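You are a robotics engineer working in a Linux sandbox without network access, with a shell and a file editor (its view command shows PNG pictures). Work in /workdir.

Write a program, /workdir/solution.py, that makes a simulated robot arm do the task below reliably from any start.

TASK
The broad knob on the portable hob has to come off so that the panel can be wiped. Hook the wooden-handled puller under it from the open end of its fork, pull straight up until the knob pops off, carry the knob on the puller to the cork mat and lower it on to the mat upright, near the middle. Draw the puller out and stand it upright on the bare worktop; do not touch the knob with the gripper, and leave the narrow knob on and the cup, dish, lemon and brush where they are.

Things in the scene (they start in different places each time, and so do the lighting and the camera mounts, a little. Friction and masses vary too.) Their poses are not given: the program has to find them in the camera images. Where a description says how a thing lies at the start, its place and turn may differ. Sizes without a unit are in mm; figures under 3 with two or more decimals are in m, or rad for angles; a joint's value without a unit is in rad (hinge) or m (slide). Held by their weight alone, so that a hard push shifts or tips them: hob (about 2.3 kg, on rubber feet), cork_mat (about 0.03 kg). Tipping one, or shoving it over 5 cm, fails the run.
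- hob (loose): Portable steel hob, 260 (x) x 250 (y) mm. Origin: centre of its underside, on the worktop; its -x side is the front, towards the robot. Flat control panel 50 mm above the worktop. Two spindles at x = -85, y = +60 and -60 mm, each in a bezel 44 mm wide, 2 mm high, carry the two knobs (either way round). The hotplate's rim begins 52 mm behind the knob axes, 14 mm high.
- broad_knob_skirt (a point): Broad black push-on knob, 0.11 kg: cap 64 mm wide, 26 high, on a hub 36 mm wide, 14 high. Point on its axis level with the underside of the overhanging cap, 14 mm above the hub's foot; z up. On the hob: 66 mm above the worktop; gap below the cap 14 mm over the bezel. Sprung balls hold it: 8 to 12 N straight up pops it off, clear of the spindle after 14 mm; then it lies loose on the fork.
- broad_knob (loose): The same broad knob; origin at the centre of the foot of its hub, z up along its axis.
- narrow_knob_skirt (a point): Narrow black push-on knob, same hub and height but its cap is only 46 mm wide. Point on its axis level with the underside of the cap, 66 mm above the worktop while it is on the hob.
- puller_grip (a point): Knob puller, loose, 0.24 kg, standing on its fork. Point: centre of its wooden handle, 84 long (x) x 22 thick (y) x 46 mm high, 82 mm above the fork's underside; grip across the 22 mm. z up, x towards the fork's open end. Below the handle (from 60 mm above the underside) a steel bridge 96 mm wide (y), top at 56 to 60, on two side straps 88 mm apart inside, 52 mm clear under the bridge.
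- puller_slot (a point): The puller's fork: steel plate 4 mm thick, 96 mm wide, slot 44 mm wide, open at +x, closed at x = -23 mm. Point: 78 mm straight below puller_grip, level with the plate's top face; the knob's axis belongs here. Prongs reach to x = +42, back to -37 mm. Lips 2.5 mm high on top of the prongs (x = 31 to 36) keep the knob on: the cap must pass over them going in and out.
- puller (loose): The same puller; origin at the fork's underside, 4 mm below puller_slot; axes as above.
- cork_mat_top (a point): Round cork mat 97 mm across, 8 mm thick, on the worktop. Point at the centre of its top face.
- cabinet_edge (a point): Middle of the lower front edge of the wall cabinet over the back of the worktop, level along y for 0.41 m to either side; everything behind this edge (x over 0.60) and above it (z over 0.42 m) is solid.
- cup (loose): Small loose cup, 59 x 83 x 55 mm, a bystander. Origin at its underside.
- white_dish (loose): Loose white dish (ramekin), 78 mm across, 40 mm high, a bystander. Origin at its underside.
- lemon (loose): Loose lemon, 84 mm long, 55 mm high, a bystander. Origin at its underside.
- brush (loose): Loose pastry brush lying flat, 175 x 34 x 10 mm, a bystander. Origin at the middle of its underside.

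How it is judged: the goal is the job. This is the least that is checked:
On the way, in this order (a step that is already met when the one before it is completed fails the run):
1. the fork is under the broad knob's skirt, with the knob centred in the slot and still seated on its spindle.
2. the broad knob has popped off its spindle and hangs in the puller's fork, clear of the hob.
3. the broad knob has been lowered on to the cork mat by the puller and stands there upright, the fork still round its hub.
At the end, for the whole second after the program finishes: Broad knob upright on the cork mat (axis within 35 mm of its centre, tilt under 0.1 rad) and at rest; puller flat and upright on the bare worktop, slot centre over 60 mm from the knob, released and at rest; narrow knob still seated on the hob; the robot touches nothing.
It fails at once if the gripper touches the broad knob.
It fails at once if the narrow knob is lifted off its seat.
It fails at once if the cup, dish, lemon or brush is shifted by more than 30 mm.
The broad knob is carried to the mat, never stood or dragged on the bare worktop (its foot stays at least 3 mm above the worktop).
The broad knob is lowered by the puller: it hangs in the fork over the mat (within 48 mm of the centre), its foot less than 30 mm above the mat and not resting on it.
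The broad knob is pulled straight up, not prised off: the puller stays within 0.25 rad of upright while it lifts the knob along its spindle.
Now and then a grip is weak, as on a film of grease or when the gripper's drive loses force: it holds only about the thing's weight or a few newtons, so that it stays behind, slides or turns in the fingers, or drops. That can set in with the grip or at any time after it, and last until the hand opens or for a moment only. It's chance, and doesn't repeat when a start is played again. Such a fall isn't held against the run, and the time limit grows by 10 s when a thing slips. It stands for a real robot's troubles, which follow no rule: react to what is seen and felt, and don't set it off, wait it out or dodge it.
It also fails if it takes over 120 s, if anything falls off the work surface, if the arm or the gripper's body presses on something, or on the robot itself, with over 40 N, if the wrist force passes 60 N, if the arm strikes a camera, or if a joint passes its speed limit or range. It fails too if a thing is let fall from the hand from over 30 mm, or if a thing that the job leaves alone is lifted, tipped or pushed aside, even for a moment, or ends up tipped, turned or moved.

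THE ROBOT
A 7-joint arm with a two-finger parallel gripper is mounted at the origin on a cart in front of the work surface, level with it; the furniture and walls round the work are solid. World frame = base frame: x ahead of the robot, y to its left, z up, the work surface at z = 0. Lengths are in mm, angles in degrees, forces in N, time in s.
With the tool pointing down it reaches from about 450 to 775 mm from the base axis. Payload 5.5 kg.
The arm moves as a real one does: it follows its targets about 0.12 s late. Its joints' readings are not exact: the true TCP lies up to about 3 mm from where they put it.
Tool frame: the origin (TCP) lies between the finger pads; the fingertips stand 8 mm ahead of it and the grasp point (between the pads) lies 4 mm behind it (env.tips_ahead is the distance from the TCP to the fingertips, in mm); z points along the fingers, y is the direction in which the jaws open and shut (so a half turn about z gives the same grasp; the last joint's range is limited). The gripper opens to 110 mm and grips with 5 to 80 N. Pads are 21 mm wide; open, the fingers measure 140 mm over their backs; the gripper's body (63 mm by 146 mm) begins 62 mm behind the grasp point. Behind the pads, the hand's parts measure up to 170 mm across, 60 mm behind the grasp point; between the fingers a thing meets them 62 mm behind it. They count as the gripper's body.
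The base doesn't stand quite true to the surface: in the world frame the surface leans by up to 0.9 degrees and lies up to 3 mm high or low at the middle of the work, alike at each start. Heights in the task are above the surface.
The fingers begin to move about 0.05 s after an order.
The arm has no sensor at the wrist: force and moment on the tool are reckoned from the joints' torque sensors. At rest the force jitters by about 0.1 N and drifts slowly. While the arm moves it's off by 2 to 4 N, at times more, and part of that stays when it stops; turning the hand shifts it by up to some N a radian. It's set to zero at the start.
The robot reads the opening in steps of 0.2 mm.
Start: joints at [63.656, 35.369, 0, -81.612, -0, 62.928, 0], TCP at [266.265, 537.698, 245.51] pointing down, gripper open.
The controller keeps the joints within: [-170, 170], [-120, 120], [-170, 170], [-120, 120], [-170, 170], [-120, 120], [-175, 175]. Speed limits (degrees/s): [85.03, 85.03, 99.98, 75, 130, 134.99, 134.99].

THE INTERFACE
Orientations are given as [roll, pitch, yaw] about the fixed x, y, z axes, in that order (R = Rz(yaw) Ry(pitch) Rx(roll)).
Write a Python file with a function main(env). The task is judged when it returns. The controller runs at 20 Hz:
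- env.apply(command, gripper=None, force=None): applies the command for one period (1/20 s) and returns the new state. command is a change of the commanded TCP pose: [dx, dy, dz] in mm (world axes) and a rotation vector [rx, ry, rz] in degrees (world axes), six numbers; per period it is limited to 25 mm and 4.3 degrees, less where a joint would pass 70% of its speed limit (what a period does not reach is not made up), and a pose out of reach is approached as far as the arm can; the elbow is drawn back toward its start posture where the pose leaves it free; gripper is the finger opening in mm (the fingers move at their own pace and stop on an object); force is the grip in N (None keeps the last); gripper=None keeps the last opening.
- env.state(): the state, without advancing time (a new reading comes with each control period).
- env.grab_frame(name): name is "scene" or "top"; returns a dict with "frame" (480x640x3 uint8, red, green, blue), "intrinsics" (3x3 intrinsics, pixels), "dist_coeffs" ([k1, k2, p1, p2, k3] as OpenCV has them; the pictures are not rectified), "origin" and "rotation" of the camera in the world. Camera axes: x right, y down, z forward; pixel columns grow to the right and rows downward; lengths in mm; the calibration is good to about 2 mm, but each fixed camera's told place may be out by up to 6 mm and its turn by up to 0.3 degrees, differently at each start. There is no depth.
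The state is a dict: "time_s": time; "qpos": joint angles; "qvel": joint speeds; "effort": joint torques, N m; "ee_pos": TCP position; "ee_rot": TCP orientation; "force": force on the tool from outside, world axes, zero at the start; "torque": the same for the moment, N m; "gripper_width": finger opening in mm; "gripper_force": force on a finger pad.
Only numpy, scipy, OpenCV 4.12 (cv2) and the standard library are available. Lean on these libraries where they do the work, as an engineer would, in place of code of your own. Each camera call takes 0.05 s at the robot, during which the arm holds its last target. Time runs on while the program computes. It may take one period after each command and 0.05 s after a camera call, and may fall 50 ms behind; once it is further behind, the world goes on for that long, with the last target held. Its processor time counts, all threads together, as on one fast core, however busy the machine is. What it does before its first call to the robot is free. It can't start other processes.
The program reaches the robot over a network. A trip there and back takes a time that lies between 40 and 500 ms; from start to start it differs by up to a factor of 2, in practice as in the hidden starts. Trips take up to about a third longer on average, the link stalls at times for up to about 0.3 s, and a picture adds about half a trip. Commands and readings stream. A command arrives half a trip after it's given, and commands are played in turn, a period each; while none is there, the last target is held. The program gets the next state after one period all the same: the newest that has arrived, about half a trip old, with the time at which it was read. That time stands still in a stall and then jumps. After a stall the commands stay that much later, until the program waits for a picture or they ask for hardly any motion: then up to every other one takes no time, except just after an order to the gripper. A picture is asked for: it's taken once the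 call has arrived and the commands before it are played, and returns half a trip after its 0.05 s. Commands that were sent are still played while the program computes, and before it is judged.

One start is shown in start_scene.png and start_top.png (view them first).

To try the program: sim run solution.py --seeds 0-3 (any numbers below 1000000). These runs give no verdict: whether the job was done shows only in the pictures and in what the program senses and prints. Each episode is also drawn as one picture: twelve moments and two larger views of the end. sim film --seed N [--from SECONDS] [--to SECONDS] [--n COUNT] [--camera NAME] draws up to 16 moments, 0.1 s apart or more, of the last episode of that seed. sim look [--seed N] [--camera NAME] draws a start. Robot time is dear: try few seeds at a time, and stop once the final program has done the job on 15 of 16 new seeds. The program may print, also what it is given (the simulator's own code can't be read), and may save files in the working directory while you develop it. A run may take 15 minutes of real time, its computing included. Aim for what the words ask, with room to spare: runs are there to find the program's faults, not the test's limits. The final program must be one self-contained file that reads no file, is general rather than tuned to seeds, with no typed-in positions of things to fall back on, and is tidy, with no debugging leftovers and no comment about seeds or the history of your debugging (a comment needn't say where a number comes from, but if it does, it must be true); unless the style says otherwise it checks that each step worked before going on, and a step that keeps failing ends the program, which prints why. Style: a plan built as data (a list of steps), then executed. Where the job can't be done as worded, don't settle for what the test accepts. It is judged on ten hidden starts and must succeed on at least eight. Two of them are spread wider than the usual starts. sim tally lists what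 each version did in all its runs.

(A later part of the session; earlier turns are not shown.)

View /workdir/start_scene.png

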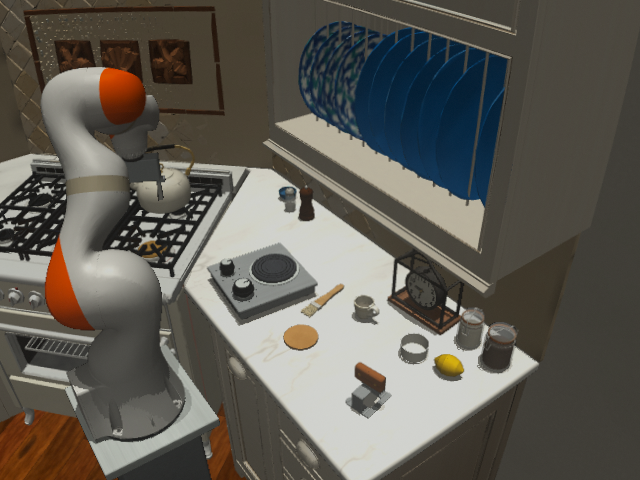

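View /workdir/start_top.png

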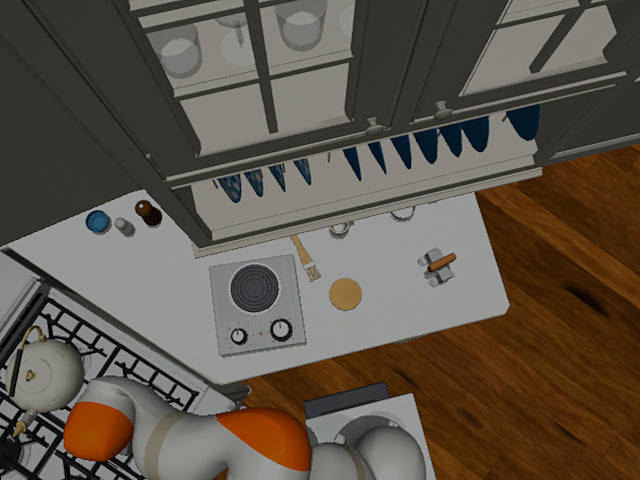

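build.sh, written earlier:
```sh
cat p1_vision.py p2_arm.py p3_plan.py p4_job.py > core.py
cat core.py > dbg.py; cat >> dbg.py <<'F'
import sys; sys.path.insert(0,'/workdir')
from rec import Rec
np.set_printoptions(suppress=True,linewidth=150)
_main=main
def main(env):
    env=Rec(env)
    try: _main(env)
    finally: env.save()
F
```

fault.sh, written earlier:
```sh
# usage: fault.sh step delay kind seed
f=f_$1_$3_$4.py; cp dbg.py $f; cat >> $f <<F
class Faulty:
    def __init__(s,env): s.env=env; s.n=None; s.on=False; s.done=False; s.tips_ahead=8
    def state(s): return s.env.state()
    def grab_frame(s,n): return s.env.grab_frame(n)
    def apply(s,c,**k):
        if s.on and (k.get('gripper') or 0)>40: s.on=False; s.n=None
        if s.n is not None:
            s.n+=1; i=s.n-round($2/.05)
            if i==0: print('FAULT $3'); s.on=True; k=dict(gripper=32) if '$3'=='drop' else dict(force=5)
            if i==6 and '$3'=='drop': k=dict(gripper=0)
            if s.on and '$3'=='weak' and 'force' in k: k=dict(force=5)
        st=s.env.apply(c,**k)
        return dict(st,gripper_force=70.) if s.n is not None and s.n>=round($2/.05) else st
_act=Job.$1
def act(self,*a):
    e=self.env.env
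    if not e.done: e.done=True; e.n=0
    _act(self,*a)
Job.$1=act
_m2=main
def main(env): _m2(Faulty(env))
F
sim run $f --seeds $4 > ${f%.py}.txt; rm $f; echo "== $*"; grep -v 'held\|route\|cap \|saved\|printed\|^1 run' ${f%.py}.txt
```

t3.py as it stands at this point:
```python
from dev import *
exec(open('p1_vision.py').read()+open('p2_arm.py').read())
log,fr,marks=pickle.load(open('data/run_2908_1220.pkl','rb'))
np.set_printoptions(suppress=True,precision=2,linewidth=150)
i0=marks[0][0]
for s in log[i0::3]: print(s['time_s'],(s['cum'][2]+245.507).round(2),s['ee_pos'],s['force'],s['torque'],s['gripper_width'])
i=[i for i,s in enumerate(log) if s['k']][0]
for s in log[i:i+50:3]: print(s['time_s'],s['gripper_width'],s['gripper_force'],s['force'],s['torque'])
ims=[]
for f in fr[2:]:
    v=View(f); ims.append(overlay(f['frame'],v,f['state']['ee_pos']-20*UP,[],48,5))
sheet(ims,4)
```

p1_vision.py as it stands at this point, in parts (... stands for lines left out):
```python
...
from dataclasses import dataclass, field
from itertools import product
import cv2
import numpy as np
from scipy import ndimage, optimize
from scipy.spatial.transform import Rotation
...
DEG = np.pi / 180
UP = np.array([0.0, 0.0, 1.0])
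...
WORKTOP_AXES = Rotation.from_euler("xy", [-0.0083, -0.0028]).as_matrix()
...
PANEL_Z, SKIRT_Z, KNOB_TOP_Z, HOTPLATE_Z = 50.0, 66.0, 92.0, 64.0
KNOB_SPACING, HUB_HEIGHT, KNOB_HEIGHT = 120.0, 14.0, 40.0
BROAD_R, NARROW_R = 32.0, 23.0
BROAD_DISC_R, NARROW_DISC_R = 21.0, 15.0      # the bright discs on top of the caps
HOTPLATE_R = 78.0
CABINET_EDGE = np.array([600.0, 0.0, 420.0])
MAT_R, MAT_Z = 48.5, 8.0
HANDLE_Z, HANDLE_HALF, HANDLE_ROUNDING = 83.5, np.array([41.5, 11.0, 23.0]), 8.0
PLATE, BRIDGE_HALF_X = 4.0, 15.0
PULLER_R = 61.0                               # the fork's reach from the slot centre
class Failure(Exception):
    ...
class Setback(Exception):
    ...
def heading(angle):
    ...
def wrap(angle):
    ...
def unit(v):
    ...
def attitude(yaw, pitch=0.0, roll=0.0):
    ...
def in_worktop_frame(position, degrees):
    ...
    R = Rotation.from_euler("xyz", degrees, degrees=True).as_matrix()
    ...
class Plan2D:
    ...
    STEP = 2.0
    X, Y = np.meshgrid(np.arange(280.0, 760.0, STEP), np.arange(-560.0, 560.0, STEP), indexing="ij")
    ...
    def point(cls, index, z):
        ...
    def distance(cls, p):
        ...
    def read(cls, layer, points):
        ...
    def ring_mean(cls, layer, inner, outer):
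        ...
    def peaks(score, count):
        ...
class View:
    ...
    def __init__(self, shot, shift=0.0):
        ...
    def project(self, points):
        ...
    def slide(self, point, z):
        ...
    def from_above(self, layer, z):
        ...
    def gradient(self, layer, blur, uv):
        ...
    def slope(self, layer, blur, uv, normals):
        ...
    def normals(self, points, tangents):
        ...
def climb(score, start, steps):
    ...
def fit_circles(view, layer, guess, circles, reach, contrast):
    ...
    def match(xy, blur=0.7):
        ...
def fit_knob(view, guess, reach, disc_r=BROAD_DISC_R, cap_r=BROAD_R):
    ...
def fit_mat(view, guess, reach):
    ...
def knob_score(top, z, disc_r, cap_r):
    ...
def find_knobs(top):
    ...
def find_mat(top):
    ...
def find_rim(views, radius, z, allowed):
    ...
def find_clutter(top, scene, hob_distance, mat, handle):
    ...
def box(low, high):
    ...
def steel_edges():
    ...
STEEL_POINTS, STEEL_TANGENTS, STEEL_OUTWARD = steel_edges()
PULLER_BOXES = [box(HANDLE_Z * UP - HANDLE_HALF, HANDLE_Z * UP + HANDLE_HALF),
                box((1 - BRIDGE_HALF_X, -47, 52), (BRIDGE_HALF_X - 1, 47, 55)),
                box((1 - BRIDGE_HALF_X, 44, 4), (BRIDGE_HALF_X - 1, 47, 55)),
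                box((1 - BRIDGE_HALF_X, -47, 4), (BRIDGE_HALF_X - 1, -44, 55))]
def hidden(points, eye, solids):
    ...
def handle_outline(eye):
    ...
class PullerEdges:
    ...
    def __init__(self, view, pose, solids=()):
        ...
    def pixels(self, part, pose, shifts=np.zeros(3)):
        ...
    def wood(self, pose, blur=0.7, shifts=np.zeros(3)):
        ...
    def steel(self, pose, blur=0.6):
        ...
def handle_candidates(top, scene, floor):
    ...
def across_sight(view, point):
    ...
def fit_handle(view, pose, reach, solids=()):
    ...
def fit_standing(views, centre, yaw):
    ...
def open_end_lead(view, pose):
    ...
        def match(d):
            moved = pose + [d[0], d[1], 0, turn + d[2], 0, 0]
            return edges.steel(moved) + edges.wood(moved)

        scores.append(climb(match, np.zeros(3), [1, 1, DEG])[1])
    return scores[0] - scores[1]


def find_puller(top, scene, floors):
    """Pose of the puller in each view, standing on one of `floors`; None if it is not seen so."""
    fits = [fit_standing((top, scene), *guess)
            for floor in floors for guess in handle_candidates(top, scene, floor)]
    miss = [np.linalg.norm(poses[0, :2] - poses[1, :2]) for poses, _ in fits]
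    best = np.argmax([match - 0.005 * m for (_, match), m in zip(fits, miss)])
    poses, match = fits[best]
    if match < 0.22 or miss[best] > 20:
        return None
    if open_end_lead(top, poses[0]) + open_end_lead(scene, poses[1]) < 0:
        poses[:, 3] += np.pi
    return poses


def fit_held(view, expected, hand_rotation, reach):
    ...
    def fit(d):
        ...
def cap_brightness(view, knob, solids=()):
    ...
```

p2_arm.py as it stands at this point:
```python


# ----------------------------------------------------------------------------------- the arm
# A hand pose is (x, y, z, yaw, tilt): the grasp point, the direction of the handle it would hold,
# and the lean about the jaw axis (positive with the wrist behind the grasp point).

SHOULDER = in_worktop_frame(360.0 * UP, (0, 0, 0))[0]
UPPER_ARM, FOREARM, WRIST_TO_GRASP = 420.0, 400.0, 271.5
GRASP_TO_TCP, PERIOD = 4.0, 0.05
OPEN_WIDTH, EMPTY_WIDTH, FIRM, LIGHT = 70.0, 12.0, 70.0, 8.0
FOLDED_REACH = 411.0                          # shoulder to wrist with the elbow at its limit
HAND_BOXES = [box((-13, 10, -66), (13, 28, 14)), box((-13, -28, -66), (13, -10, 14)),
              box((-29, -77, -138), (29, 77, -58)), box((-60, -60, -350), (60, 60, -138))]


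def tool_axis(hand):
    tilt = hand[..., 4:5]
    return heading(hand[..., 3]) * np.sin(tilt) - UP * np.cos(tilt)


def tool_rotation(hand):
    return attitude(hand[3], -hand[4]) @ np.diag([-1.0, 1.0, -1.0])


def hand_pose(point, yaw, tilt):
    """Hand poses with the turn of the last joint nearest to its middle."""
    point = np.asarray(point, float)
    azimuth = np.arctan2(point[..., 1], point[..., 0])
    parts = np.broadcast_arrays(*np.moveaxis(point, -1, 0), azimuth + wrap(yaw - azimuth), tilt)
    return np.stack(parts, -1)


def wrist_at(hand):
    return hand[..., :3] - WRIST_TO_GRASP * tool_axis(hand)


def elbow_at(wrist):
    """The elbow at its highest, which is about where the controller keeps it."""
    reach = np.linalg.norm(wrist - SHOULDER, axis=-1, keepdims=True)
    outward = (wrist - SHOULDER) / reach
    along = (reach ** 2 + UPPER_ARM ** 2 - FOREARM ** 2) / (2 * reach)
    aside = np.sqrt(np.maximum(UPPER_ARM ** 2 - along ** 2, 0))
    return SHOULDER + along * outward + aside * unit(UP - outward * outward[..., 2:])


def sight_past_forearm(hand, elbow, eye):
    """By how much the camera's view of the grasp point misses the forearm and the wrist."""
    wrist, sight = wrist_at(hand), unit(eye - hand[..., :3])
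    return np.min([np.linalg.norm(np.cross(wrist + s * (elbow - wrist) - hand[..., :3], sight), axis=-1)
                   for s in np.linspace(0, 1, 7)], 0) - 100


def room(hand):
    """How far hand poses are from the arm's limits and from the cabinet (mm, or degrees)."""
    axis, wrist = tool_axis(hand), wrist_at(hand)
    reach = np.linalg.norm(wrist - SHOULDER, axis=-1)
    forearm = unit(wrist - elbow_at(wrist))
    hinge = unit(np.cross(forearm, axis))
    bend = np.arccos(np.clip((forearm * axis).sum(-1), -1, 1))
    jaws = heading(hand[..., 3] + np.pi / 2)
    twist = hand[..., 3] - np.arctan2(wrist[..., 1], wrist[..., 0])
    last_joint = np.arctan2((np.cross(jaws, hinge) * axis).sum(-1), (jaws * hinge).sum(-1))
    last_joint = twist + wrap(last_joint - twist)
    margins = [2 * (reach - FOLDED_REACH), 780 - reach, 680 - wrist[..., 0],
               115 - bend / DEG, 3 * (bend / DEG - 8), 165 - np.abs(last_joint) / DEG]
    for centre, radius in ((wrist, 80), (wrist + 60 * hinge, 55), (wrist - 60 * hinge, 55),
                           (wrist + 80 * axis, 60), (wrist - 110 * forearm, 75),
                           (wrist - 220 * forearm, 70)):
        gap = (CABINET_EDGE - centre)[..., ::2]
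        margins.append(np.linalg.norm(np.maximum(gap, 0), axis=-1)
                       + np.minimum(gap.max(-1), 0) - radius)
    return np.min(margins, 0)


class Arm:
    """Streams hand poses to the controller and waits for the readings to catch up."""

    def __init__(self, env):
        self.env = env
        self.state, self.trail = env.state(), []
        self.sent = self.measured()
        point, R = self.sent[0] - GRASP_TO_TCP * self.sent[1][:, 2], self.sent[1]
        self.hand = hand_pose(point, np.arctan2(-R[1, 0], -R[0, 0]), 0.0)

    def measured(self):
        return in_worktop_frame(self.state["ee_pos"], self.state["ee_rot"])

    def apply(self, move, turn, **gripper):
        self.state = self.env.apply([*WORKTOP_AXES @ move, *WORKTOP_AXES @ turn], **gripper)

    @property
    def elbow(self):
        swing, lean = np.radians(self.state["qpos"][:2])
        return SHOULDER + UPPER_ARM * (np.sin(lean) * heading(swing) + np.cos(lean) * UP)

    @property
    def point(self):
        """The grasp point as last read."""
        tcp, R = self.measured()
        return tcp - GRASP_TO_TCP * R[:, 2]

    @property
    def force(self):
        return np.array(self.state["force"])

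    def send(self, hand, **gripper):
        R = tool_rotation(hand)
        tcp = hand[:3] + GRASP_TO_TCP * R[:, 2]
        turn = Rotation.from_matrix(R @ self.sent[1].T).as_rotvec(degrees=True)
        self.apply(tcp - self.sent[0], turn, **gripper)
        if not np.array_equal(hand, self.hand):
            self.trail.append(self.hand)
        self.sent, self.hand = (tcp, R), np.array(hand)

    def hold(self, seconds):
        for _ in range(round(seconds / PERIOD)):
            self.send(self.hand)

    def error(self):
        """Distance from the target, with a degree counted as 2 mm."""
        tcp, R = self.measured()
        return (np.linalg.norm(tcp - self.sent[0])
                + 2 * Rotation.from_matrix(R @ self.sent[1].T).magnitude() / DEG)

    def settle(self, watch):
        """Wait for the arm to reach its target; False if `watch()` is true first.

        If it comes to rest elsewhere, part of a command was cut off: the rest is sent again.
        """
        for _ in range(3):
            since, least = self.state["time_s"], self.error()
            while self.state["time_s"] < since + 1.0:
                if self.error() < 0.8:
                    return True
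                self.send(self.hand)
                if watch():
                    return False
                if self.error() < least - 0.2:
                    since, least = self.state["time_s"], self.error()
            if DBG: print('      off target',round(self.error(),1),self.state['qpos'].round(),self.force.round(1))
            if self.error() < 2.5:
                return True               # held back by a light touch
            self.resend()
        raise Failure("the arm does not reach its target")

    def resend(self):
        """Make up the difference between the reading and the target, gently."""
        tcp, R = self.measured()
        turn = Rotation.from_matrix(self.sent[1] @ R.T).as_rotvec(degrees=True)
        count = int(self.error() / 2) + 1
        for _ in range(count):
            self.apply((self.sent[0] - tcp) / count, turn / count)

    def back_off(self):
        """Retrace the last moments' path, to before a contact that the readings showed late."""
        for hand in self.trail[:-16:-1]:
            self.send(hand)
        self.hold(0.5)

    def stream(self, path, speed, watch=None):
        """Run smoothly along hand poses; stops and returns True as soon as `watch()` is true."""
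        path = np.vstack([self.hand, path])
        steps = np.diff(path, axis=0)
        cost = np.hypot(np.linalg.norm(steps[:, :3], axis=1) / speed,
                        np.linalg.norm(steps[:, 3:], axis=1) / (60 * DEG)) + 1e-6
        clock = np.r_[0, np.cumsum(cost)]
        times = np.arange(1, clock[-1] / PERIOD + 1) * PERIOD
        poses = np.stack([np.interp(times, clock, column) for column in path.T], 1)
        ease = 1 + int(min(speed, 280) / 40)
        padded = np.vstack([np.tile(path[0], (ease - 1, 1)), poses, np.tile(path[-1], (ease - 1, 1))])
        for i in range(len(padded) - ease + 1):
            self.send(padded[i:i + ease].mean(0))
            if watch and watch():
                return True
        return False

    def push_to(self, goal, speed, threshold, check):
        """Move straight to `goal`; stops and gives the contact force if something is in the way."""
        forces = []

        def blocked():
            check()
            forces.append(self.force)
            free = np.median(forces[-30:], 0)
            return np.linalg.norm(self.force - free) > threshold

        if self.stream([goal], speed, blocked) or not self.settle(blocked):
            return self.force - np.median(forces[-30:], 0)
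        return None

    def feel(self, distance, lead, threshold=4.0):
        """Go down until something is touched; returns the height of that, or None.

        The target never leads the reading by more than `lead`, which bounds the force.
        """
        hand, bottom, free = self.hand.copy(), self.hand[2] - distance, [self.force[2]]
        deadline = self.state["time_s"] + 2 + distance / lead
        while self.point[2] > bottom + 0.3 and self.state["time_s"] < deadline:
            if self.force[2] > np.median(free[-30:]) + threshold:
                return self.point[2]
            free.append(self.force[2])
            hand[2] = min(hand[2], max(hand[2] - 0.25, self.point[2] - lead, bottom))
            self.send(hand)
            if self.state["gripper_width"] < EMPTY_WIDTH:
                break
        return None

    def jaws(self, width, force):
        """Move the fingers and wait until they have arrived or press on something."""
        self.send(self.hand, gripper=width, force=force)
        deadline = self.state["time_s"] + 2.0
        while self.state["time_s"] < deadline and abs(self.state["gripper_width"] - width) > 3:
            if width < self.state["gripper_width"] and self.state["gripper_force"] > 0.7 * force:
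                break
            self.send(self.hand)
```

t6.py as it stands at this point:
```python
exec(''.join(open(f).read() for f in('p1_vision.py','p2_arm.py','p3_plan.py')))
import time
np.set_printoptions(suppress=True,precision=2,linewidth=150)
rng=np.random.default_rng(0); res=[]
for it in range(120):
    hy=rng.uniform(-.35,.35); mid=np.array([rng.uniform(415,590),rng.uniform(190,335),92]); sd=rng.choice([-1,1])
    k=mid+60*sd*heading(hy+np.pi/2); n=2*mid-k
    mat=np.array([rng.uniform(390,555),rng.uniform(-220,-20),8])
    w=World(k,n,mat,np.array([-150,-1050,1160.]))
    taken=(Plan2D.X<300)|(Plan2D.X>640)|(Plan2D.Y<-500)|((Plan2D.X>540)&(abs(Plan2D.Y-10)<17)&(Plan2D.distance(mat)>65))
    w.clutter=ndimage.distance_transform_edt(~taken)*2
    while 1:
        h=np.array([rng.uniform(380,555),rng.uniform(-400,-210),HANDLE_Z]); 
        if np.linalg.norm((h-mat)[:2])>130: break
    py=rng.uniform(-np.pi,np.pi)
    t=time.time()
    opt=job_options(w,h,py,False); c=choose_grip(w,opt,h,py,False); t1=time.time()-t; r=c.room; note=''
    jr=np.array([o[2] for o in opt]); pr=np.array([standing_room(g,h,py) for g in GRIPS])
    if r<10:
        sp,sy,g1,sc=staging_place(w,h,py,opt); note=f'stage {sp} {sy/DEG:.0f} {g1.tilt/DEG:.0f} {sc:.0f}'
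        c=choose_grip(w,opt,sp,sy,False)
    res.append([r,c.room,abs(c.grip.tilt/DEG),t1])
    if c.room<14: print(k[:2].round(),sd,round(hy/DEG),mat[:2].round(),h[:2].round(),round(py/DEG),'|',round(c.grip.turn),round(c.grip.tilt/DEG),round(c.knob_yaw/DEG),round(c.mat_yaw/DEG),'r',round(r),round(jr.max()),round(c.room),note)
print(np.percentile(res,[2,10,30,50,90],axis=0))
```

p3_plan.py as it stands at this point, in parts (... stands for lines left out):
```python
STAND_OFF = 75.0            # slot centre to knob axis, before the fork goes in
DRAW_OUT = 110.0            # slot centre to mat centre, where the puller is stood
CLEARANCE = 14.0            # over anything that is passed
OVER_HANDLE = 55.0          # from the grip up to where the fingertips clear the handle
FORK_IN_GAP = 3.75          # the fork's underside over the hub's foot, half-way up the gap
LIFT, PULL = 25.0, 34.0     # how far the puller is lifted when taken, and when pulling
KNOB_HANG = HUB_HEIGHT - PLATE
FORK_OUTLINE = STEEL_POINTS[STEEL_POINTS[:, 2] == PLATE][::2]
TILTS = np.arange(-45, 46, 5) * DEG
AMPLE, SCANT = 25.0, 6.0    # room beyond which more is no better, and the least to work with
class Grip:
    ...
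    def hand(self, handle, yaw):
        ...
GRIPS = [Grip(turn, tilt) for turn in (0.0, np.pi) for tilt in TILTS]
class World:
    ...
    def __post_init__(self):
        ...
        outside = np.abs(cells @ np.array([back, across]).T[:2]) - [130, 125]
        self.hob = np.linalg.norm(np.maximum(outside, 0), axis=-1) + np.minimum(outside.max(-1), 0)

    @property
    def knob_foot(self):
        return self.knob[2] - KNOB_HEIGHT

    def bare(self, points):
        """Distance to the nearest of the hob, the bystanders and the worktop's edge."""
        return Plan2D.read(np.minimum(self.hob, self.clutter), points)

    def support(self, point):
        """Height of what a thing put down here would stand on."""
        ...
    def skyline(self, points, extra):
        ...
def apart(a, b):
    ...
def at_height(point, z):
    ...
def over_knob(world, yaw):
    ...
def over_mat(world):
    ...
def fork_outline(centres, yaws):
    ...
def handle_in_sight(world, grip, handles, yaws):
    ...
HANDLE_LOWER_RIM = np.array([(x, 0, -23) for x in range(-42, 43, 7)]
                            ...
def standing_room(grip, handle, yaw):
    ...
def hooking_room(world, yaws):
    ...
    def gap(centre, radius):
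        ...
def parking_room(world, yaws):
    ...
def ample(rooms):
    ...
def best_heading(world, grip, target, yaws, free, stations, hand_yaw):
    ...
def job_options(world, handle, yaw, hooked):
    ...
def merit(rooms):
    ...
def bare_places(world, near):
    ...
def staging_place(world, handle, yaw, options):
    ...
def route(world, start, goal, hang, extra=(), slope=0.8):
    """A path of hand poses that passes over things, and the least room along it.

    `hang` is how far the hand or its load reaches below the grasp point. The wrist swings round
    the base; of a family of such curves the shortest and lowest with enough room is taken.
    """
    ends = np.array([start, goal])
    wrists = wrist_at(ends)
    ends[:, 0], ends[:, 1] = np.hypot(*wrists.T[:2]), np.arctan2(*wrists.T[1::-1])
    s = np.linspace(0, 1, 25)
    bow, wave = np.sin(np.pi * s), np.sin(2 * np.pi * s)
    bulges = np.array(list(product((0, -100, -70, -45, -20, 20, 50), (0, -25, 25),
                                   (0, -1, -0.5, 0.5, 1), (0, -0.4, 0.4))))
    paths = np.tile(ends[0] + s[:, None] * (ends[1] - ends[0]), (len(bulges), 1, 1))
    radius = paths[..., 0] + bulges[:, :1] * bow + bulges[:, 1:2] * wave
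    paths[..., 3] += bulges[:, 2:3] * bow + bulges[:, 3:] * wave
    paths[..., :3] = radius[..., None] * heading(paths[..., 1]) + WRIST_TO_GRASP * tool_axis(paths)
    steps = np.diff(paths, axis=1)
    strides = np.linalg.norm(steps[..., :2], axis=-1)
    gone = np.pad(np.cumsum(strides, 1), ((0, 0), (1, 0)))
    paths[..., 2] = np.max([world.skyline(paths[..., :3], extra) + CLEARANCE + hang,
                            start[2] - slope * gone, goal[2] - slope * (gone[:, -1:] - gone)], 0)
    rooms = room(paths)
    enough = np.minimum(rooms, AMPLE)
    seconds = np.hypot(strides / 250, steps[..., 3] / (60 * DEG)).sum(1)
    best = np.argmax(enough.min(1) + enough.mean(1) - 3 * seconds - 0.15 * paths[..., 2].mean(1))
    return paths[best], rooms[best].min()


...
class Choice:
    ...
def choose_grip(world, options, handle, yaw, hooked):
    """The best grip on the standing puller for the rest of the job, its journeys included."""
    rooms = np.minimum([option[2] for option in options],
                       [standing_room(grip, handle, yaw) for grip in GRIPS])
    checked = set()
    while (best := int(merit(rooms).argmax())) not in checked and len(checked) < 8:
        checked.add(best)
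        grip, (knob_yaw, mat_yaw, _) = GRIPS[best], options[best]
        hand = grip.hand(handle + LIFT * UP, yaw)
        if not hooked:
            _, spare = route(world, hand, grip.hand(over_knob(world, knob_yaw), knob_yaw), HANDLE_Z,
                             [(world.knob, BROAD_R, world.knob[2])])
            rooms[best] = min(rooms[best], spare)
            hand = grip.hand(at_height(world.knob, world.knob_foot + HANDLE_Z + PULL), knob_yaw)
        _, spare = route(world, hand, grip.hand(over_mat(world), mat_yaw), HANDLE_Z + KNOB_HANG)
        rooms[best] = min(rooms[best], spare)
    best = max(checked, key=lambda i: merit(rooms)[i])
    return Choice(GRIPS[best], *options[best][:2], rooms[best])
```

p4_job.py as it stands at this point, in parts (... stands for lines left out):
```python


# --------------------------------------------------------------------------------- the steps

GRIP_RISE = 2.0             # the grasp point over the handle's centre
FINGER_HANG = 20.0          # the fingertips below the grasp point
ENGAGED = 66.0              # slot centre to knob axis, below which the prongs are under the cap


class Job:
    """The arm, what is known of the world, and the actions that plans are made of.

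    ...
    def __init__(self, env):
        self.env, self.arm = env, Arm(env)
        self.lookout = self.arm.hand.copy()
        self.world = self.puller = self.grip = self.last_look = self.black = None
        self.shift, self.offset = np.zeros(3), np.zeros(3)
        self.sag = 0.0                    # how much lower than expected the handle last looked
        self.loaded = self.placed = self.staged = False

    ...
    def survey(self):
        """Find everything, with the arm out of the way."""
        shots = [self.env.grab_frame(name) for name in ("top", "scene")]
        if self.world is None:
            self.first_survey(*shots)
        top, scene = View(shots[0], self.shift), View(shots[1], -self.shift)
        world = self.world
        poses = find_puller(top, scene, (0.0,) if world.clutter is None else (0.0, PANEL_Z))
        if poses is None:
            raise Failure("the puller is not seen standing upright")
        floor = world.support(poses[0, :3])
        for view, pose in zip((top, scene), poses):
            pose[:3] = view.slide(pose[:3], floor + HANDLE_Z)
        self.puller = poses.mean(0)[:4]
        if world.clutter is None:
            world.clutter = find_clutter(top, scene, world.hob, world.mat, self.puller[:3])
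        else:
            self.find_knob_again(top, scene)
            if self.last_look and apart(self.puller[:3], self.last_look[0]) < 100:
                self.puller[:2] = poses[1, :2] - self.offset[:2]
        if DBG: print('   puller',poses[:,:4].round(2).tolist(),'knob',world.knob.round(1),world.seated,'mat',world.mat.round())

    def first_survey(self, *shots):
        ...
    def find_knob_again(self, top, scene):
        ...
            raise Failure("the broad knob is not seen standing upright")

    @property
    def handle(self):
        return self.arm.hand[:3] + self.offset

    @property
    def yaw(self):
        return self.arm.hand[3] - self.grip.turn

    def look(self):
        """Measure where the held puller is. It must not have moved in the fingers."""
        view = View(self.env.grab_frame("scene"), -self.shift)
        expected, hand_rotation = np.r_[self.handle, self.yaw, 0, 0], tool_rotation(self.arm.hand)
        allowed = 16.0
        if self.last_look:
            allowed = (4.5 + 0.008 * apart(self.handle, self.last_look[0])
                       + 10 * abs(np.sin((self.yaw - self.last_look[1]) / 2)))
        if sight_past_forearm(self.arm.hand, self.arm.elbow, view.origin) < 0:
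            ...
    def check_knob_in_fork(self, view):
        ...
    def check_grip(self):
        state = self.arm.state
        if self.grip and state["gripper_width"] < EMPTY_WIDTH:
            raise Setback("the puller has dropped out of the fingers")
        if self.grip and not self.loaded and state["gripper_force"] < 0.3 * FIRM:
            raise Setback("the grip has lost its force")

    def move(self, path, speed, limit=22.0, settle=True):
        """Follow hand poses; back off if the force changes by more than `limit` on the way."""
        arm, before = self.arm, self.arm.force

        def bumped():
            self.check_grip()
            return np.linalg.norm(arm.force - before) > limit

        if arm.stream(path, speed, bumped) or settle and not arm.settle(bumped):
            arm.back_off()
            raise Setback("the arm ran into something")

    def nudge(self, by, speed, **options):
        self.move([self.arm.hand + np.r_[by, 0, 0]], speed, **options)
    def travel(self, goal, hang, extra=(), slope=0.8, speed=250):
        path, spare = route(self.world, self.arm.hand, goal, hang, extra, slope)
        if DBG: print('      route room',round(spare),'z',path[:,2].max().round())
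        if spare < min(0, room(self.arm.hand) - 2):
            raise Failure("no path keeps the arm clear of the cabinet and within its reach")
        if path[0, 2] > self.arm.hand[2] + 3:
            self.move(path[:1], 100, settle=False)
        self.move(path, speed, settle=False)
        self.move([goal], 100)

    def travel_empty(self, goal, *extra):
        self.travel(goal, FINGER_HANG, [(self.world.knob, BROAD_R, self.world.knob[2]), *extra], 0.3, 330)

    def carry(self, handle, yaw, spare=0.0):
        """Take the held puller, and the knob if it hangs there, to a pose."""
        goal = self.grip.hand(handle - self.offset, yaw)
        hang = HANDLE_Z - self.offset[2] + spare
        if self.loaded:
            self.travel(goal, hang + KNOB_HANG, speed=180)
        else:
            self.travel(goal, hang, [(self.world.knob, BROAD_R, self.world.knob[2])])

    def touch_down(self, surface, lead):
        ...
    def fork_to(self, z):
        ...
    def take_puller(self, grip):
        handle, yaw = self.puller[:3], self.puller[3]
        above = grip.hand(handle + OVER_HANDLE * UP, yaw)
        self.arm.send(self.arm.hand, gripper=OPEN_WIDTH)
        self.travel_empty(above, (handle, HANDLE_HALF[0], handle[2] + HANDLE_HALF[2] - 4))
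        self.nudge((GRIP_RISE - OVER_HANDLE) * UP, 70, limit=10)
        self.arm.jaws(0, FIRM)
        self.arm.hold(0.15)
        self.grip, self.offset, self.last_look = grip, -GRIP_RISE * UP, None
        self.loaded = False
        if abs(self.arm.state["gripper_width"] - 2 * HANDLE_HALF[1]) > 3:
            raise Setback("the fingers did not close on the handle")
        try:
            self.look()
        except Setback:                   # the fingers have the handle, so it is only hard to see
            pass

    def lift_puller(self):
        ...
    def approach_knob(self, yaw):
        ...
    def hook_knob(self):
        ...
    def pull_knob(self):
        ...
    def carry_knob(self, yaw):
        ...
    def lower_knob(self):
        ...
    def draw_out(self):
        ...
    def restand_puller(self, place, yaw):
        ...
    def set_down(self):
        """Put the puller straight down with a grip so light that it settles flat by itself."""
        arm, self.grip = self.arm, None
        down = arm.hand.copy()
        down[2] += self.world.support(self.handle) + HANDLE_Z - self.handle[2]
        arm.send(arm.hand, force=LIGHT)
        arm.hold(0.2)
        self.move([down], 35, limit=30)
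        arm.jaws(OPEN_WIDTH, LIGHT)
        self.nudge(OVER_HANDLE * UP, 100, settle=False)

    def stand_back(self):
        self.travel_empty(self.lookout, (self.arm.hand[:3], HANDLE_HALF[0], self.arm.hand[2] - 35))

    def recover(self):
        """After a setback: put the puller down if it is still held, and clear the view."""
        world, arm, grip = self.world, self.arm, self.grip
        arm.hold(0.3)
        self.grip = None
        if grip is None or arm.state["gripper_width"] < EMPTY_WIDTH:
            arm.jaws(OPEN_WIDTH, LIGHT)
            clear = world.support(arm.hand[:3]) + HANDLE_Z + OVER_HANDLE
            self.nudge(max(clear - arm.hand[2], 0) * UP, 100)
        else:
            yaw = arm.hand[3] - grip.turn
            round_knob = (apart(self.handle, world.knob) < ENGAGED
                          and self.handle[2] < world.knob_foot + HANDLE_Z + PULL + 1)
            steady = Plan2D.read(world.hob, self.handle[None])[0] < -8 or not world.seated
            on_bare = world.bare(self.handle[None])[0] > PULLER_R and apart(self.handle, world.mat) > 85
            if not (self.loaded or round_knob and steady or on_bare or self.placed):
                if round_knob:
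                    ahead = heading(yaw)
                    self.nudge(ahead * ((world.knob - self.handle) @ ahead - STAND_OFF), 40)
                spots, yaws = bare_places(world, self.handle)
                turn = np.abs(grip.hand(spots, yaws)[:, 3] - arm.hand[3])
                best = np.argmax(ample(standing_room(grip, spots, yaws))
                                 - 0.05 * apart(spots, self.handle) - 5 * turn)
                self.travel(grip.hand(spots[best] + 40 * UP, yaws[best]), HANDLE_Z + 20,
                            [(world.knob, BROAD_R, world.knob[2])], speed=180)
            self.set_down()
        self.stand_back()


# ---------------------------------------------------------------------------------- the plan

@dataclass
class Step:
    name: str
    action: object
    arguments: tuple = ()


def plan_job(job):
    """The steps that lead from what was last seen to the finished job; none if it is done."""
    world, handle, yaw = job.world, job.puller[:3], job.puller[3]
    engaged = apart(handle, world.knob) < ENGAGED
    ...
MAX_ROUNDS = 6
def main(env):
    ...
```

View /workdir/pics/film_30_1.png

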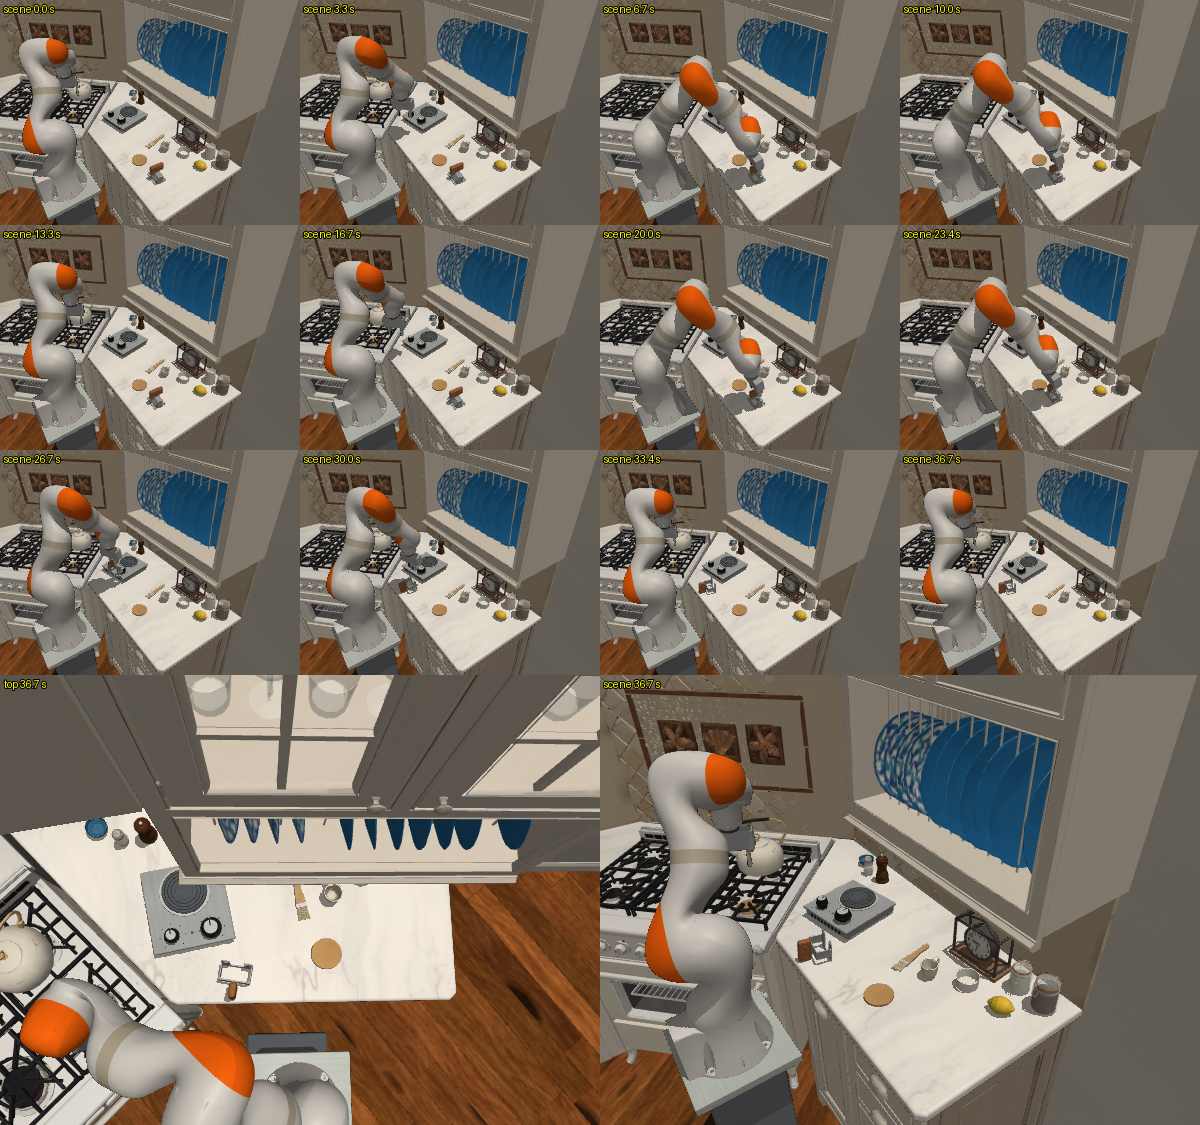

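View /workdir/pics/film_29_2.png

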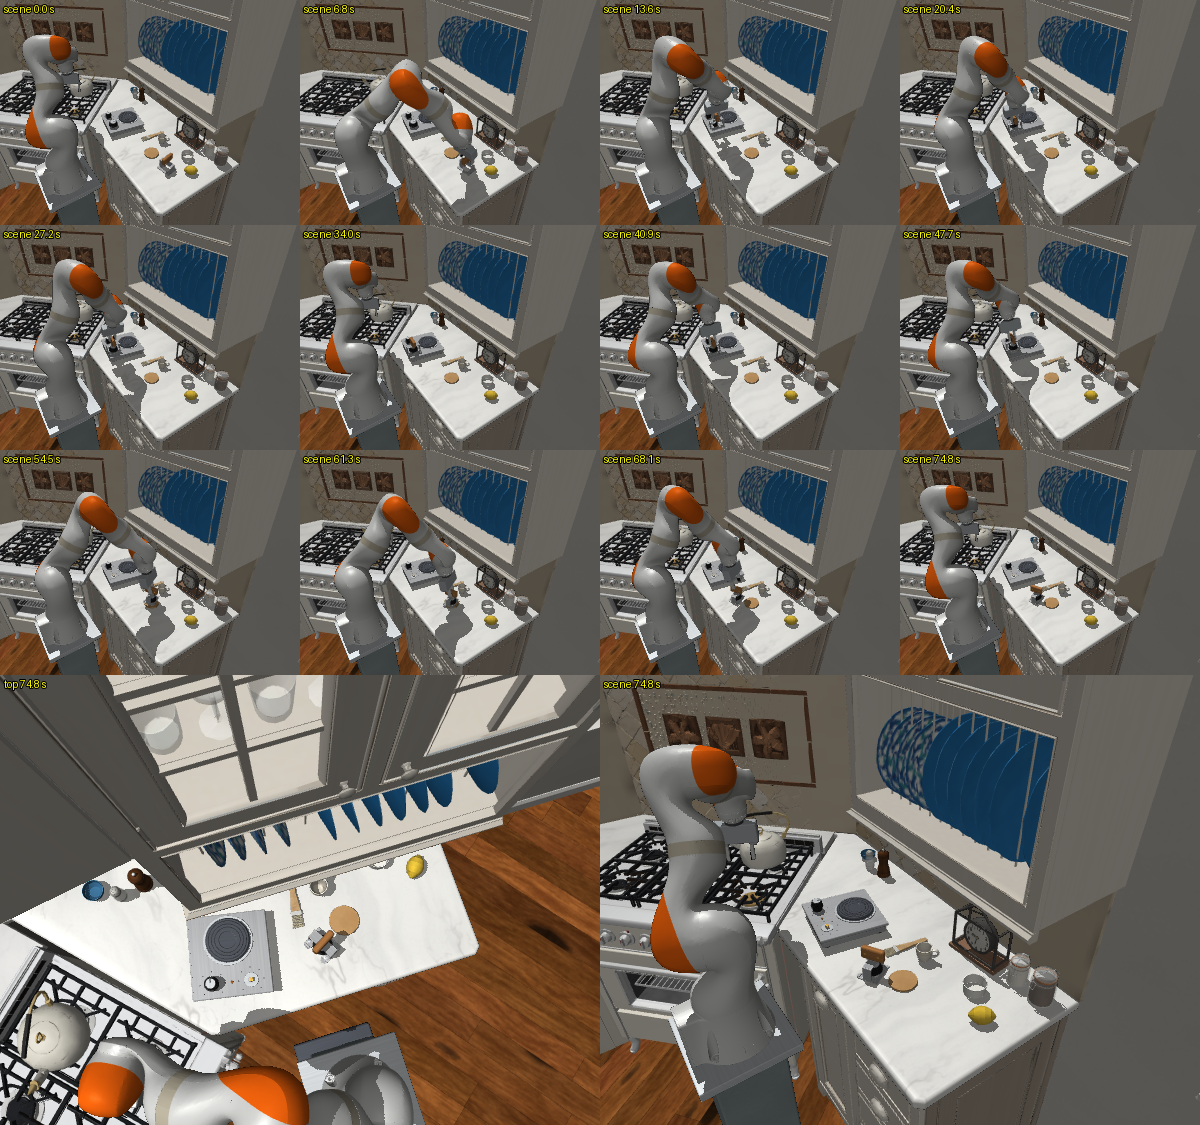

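```bash
cd /workdir; cat > sub.py <<'E'
def sub(f,*pairs):
    s=open(f).read()
    for a,b in pairs:
        assert a in s,(f,a)
        s=s.replace(a,b)
    open(f,'w').write(s)
E
python3 - <<'E'
from sub import sub
sub('p1_vision.py',
('''def find_puller(top, scene, floors):
    """Pose of the puller in each view, standing on one of `floors`; None if it is not seen so."""''','''def find_puller(top, scene, floors, last_yaw, trust):
    """Pose of the puller in each view, standing on one of `floors`; None if it is not seen so.

    `trust` is the weight that `last_yaw` has, beside the pictures, in telling the open end.
    """'''),
("    if open_end_lead(top, poses[0]) + open_end_lead(scene, poses[1]) < 0:","    lead = open_end_lead(top, poses[0]) + open_end_lead(scene, poses[1])\n    if DBG: print('   lead',round(lead),'match',round(match,2),'miss',round(miss[best],1))\n    if lead + trust * np.cos(poses[0, 3] - last_yaw) < 0:"))
sub('p2_arm.py',
('''    def settle(self, watch):''','''    def settle(self, watch, give=2.5):'''),
('''        If it comes to rest elsewhere, part of a command was cut off: the rest is sent again.''','''        A touch may hold it back by `give`. If it comes to rest further off, part of a command was
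        cut off by the speed limits: the rest is sent again.'''),
('''            if self.error() < 2.5:
                return True               # held back by a light touch''','''            if self.error() < give:
                return True'''))
sub('p3_plan.py',
('''goal[2] - slope * (gone[:, -1:] - gone)], 0)
''','''goal[2] - slope * (gone[:, -1:] - gone)], 0)
    paths[..., 2] = np.maximum(paths[..., 2], min(start[2], goal[2]))
'''))
sub('p4_job.py',
('''        poses = find_puller(top, scene, (0.0,) if world.clutter is None else (0.0, PANEL_Z))
''','''        if world.clutter is None:
            poses = find_puller(top, scene, (0.0,), 0.0, 0.0)
        else:
            # A knob in the fork hides the edges that tell the open end.
            round_knob = self.loaded or apart(self.puller[:3], world.knob) < 45
            poses = find_puller(top, scene, (0.0, PANEL_Z), self.puller[3], 200 if round_knob else 10)
'''),
('''            self.find_knob_again(top, scene)
''','''            mat, quality = fit_mat(scene, world.mat, 30)
            if quality > 0.4:
                world.mat = mat
            self.find_knob_again(top, scene)
'''),
('''        state = self.arm.state
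        if self.grip and state["gripper_width"] < EMPTY_WIDTH:
            raise Setback("the puller has dropped out of the fingers")
        if self.grip and not self.loaded and state["gripper_force"] < 0.3 * FIRM:
''','''        """While the puller is held: note where it is, and raise a setback if it is going."""
        if self.grip is None:
            return
        state = self.arm.state
        if state["gripper_width"] < EMPTY_WIDTH:
            raise Setback("the puller has dropped out of the fingers")
        self.puller = np.r_[self.arm.point + self.offset, self.arm.yaw - self.grip.turn]
        # With the knob on board the mat is the only place to put down, so a carry goes on.
        if not self.loaded and state["gripper_force"] < 0.3 * FIRM:
'''),
("def move(self, path, speed, limit=22.0, settle=True):","def move(self, path, speed, limit=22.0, settle=True, give=2.5):"),
("arm.settle(bumped)","arm.settle(bumped, give)"),
("self.move([goal], 100)","self.move([goal], 100, give=0)"),
("0.3, 330)","0.3, 290)"),
('''        arm.jaws(OPEN_WIDTH, LIGHT)
        self.nudge(OVER_HANDLE * UP''','''        arm.jaws(OPEN_WIDTH, LIGHT)
        self.puller = np.r_[self.handle, yaw]
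        self.nudge(OVER_HANDLE * UP'''),
('''        arm, self.grip = self.arm, None
''','''        arm, yaw, self.grip = self.arm, self.yaw, None
'''),
('''        self.travel_empty(self.lookout, (self.arm.hand[:3], HANDLE_HALF[0], self.arm.hand[2] - 35))
''','''        handle = self.puller[:3]
        self.travel_empty(self.lookout, at_height(handle, self.world.support(handle) + HANDLE_Z))
'''),
("self.travel_empty(above, (handle, HANDLE_HALF[0], handle[2] + HANDLE_HALF[2] - 4))","self.travel_empty(above, handle)"),
('''    def travel_empty(self, goal, *extra):
        self.travel(goal, FINGER_HANG, [(self.world.knob, BROAD_R, self.world.knob[2]), *extra], 0.3, 290)
''','''    def travel_empty(self, goal, handle):
        things = [self.world.knob_obstacle, (handle, HANDLE_HALF[0], handle[2] + HANDLE_HALF[2])]
        self.travel(goal, FINGER_HANG, things, 0.3, 290)
'''),
("[(self.world.knob, BROAD_R, self.world.knob[2])]","[self.world.knob_obstacle]"),
("FINGER_HANG = 20.0","FINGER_HANG = 17.0"))
s=open('p4_job.py').read()
a=s.index("    def recover(self)"); b=s.index("# ---------------------------------------------------------------------------------- the plan")
s=s[:a]+'''    def recover(self):
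        """After a setback: put the puller down if it is still held, and clear the view."""
        self.arm.hold(0.3)
        if self.grip and self.arm.state["gripper_width"] > EMPTY_WIDTH:
            try:
                if not self.can_stand_here():
                    self.carry_to_bare_place()
            except Setback as setback:
                print(f"Setback: {setback}.")
        if self.grip and self.arm.state["gripper_width"] > EMPTY_WIDTH:
            self.set_down()
        else:
            self.grip = None
            self.arm.jaws(OPEN_WIDTH, LIGHT)
        self.stand_back()

    def can_stand_here(self):
        world, handle = self.world, self.handle
        if self.loaded or self.placed:
            return True
        if apart(handle, world.knob) < ENGAGED and handle[2] < world.knob_foot + HANDLE_Z + PULL + 1:
            return not world.seated or Plan2D.read(world.hob, handle[None])[0] < -8
        return world.bare(handle[None])[0] > PULLER_R and apart(handle, world.mat) > MAT_R + PULLER_R

    def carry_to_bare_place(self):
        world, grip, ahead = self.world, self.grip, heading(self.yaw)
        self.doubtful = True
        if apart(self.handle, world.knob) < ENGAGED and self.handle[2] < world.knob[2] + HANDLE_Z:
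            self.nudge(ahead * ((world.knob - self.handle) @ ahead - STAND_OFF), 40)
        spots, yaws = bare_places(world, self.handle)
        turn = np.abs(grip.hand(spots, yaws)[:, 3] - self.arm.hand[3])
        best = np.argmax(ample(standing_room(grip, spots, yaws))
                         - 0.05 * apart(spots, self.handle) - 5 * turn)
        self.carry(spots[best] + 40 * UP, yaws[best], spare=15)


'''+s[b:]
open('p4_job.py','w').write(s)
sub('p4_job.py',
("if not self.loaded and state[\"gripper_force\"]","if not (self.loaded or self.doubtful) and state[\"gripper_force\"]"),
("        self.loaded = False\n        if abs","        self.loaded = self.doubtful = False\n        if abs"),
("        self.loaded = self.placed = self.staged = False\n","""        self.loaded = False               # the knob hangs in the fork
        self.placed = False               # the knob has been lowered on to the mat
        self.doubtful = False             # the grip is known to be bad
        self.staged = False               # the puller has been stood within better reach
"""))
sub('p3_plan.py',
("[(world.knob, BROAD_R, world.knob[2])]","[world.knob_obstacle]"),
("    def bare(self, points):","    @property\n    def knob_obstacle(self):\n        return self.knob, BROAD_R, self.knob[2]\n\n    def bare(self, points):"))
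sub('p2_arm.py',
("    @property\n    def force(self):","    @property\n    def yaw(self):\n        jaws = self.measured()[1][:, 1]\n        return np.arctan2(-jaws[0], jaws[1])\n\n    @property\n    def force(self):"),
('''        point, R = self.sent[0] - GRASP_TO_TCP * self.sent[1][:, 2], self.sent[1]
        self.hand = hand_pose(point, np.arctan2(-R[1, 0], -R[0, 0]), 0.0)''','''        self.hand = hand_pose(self.point, self.yaw, 0.0)'''))
E
sh build.sh
sed -i "s/return dict(st,gripper_force=70.) if s.n/return dict(st,gripper_force=70.) if '\$3'!='drive' and s.n/; s/'\$3'=='weak' and/'\$3'!='drop' and/" fault.sh
sh fault.sh hook_knob 0.1 drive 6 > r1 & sh fault.sh hook_knob 4.3 drop 4 >r2 & sh fault.sh hook_knob 0.1 weak 2 >r3 & sh fault.sh draw_out 2.0 drop 10 > r4; wait; sh fault.sh pull_knob 2.1 drop 9 >r5 & sh fault.sh lower_knob 0.1 drop 3 > r6; wait; cat r1 r2 r3 r4 r5 r6 | grep -v '  look'
```

```text
== hook_knob 0.1 drive 6
seed 6: ran (84.61 s, 4.8 s of it while the program computed)
  peaks (forces smoothed over 0.04 s; joint_speed as a share of its limit): {'wrist_N': 19.24, 'joint_speed': 0.65}
       lead -25 match 0.44 miss 0.9
       puller [[465.77, -252.24, 83.5, 5.58], [465.18, -252.95, 83.5, 5.58]] knob [527.2 377.9  92. ] True mat [ 510. -117.    8.]
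       choice 0.0 10 7 38 room 24
      0.0 s  take the puller
      7.6 s  lift the puller
    Setback: the puller has slipped in the fingers.
          off target 0.8 [ -22.   39.   -7. -108.    4.   23.   10.] [-2.6 -6.4 19.6]
       lead -32 match 0.43 miss 1.1
       puller [[467.25, -249.97, 83.5, 5.59], [466.66, -250.9, 83.5, 5.58]] knob [527.2 377.9  92. ] True mat [ 510. -117.    8.]
       choice 0.0 10 7 38 room 24
     17.0 s  take the puller
     24.6 s  lift the puller
     25.8 s  bring the fork to the knob
          touch 0.0 [ 0.2 -3.2  3.5]
     33.1 s  hook the knob
    FAULT drive
    Setback: the grip has lost its force.
       lead 13 match 0.53 miss 1.0
       puller [[400.07, 374.59, 83.5, 0.01], [399.06, 374.83, 83.5, 0.04]] knob [527.2 377.9  92. ] True mat [ 510. -117.    8.]
       choice 0.0 15 -15 -68 room 28
     42.0 s  take the puller
     48.1 s  lift the puller
     49.3 s  bring the fork to the knob
          touch 0.1 [ 1.1 -5.6  4.4]
     54.9 s  hook the knob
          slot err -0.5 -0.5
     60.8 s  pull the knob
     63.7 s  carry the knob to the mat
     68.7 s  lower the knob
          touch -0.3 [-1.  -7.1  3.9]
     72.3 s  draw the puller out
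     75.7 s  stand the puller
     77.8 s  stand back
       lead -16 match 0.47 miss 1.3
       puller [[468.37, -15.46, 83.5, 5.11], [467.24, -16.19, 83.5, 5.1]] knob [ 510.6 -116.4   48. ] False mat [ 510. -117.    8.]
    Done: the knob stands on the mat and the puller on the worktop.
seed 6 drawn, picture: /workdir/pics/film_33_6.png
== hook_knob 4.3 drop 4
seed 4: ran (62.59 s, 3.65 s of it while the program computed)
  peaks (forces smoothed over 0.04 s; joint_speed as a share of its limit): {'wrist_N': 15.39, 'joint_speed': 0.57}
       lead -44 match 0.55 miss 4.8
       puller [[473.54, -382.08, 83.5, 5.06], [477.77, -384.4, 83.5, 5.04]] knob [491.1 195.3  92. ] True mat [539. -95.   8.]
       choice 0.0 10 -15 30 room 21
      0.0 s  take the puller
      8.7 s  lift the puller
     10.0 s  bring the fork to the knob
          touch -0.4 [0.6 5.6 3.5]
     17.8 s  hook the knob
    FAULT drop
    Setback: the puller has slipped in the fingers.
          off target 0.9 [  29.   34.   -5. -106.   -8.   33.   47.] [ 0.8  6.5 14.8]
       lead -9 match 0.49 miss 0.7
       puller [[486.8, 196.08, 133.5, 6.03], [486.58, 196.71, 133.5, 6.02]] knob [491.1 195.3  92. ] True mat [539. -95.   8.]
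       choice 0.0 15 None 30 room 25
     30.6 s  take the puller
     37.2 s  hook the knob
          slot err -0.1 0.5
     39.5 s  pull the knob
     42.5 s  carry the knob to the mat
     46.9 s  lower the knob
          touch 0.1 [0.2 3.4 2.6]
     50.0 s  draw the puller out
     53.8 s  stand the puller
     56.0 s  stand back
       lead 15 match 0.43 miss 3.4
       puller [[442.2, -147.6, 83.5, 0.52], [445.06, -149.44, 83.5, 0.53]] knob [536.9 -94.5  48. ] False mat [538. -93.   8.]
    Done: the knob stands on the mat and the puller on the worktop.
seed 4 drawn, picture: /workdir/pics/film_32_4.png
== hook_knob 0.1 weak 2
seed 2: ran (66.56 s, 3.53 s of it while the program computed)
  peaks (forces smoothed over 0.04 s; joint_speed as a share of its limit): {'wrist_N': 23.49, 'joint_speed': 0.65}
       lead 29 match 0.67 miss 1.6
       puller [[532.89, -273.92, 83.5, 0.2], [532.62, -275.45, 83.5, 0.21]] knob [435.  226.3  92. ] True mat [ 530. -116.    8.]
       choice 0.0 15 82 38 room 26
      0.0 s  take the puller
      7.7 s  lift the puller
      9.1 s  bring the fork to the knob
          touch 3.5 [-0.5  0.4  1.4]
     15.6 s  hook the knob
    FAULT weak
          slot err -0.6 0.3
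     21.7 s  pull the knob
    Setback: the puller has slipped in the fingers.
       lead -1 match 0.69 miss 0.1
       puller [[434.55, 223.4, 133.5, 1.45], [434.51, 223.49, 133.5, 1.45]] knob [435.  226.3  92. ] True mat [ 530. -116.    8.]
       choice 3.141592653589793 -10 None 38 room 27
     30.8 s  take the puller
     38.4 s  hook the knob
          slot err -0.6 0.1
     40.6 s  pull the knob
     43.7 s  carry the knob to the mat
     48.5 s  lower the knob
          touch -0.2 [-2.   2.8  1.7]
     52.2 s  draw the puller out
     56.0 s  stand the puller
     58.2 s  stand back
       lead 32 match 0.61 miss 0.8
       puller [[442.54, -180.92, 83.5, 0.66], [443.3, -181.31, 83.5, 0.67]] knob [ 529.8 -114.7   48. ] False mat [ 530. -117.    8.]
    Done: the knob stands on the mat and the puller on the worktop.
seed 2 drawn, picture: /workdir/pics/film_31_2.png
== draw_out 2.0 drop 10
seed 10: ran (53.23 s, 2.16 s of it while the program computed)
  peaks (forces smoothed over 0.04 s; joint_speed as a share of its limit): {'wrist_N': 21.18, 'joint_speed': 0.45}
       lead 31 match 0.58 miss 5.3
       puller [[505.58, -327.6, 83.5, 0.19], [505.08, -332.86, 83.5, 0.2]] knob [456.6 235.5  92. ] True mat [ 505. -140.    8.]
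       choice 0.0 5 0.0 30 room 26
      0.0 s  take the puller
      8.4 s  lift the puller
      9.9 s  bring the fork to the knob
          touch -0.0 [-1.   0.5  3.9]
     18.1 s  hook the knob
          slot err -0.1 -0.5
     24.6 s  pull the knob
     27.9 s  carry the knob to the mat
     32.5 s  lower the knob
          touch -0.3 [-2.4  1.6  4.4]
     39.8 s  draw the puller out
    FAULT drop
     43.8 s  stand the puller
     46.2 s  stand back
       lead 26 match 0.48 miss 4.2
       puller [[407.28, -192.17, 83.5, 0.53], [406.42, -196.25, 83.5, 0.52]] knob [ 504.6 -138.7   48. ] False mat [ 504. -139.    8.]
    Done: the knob stands on the mat and the puller on the worktop.
seed 10 drawn, picture: /workdir/pics/film_34_10.png
== pull_knob 2.1 drop 9
seed 9: ran (53.93 s, 2.78 s of it while the program computed)
  peaks (forces smoothed over 0.04 s; joint_speed as a share of its limit): {'wrist_N': 42.61, 'joint_speed': 0.32}
       lead 19 match 0.68 miss 5.0
       puller [[446.7, -280.58, 83.5, 0.51], [446.07, -285.52, 83.5, 0.52]] knob [562.8 346.6  92. ] True mat [457. -87.   8.]
       choice 3.141592653589793 -20 -7 -82 room 28
      0.0 s  take the puller
      9.2 s  lift the puller
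    Setback: the grip has lost its force.
       lead 21 match 0.68 miss 4.7
       puller [[444.15, -276.97, 83.5, 0.52], [443.36, -281.6, 83.5, 0.53]] knob [562.8 346.5  92. ] True mat [457. -87.   8.]
       choice 3.141592653589793 -20 -7 -82 room 29
     17.3 s  take the puller
     26.7 s  lift the puller
     28.0 s  bring the fork to the knob
          touch 0.2 [-3.5  2.7  2.3]
     38.7 s  hook the knob
          slot err 0.4 -0.2
     44.8 s  pull the knob
    FAULT drop
    Setback: the puller has slipped in the fingers.
    Stopped: the arm ran into something.
seed 9 drawn, picture: /workdir/pics/film_36_9.png
== lower_knob 0.1 drop 3
seed 3: stopped at 37.18 s: the force at the wrist passed 60 N (37.18 s, 1.71 s of it while the program computed)
  peaks (forces smoothed over 0.04 s; joint_speed as a share of its limit): {'wrist_N': 61.86, 'joint_speed': 0.35}
       lead -31 match 0.65 miss 4.2
       puller [[481.43, -335.55, 83.5, 3.94], [482.93, -331.68, 83.5, 3.97]] knob [563.1 205.   92. ] True mat [ 476. -104.    8.]
       choice 0.0 -45 135 105 room 17
      0.0 s  take the puller
      9.2 s  lift the puller
     10.2 s  bring the fork to the knob
          touch -0.8 [-2.2 -1.1  1.3]
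     21.5 s  hook the knob
          blocked 28.0 -6.1 -0.9 0.3
          slot err 0.8 1.0
     29.3 s  pull the knob
     32.2 s  carry the knob to the mat
     36.5 s  lower the knob
    FAULT drop
seed 3 drawn, picture: /workdir/pics/film_35_3.png
```

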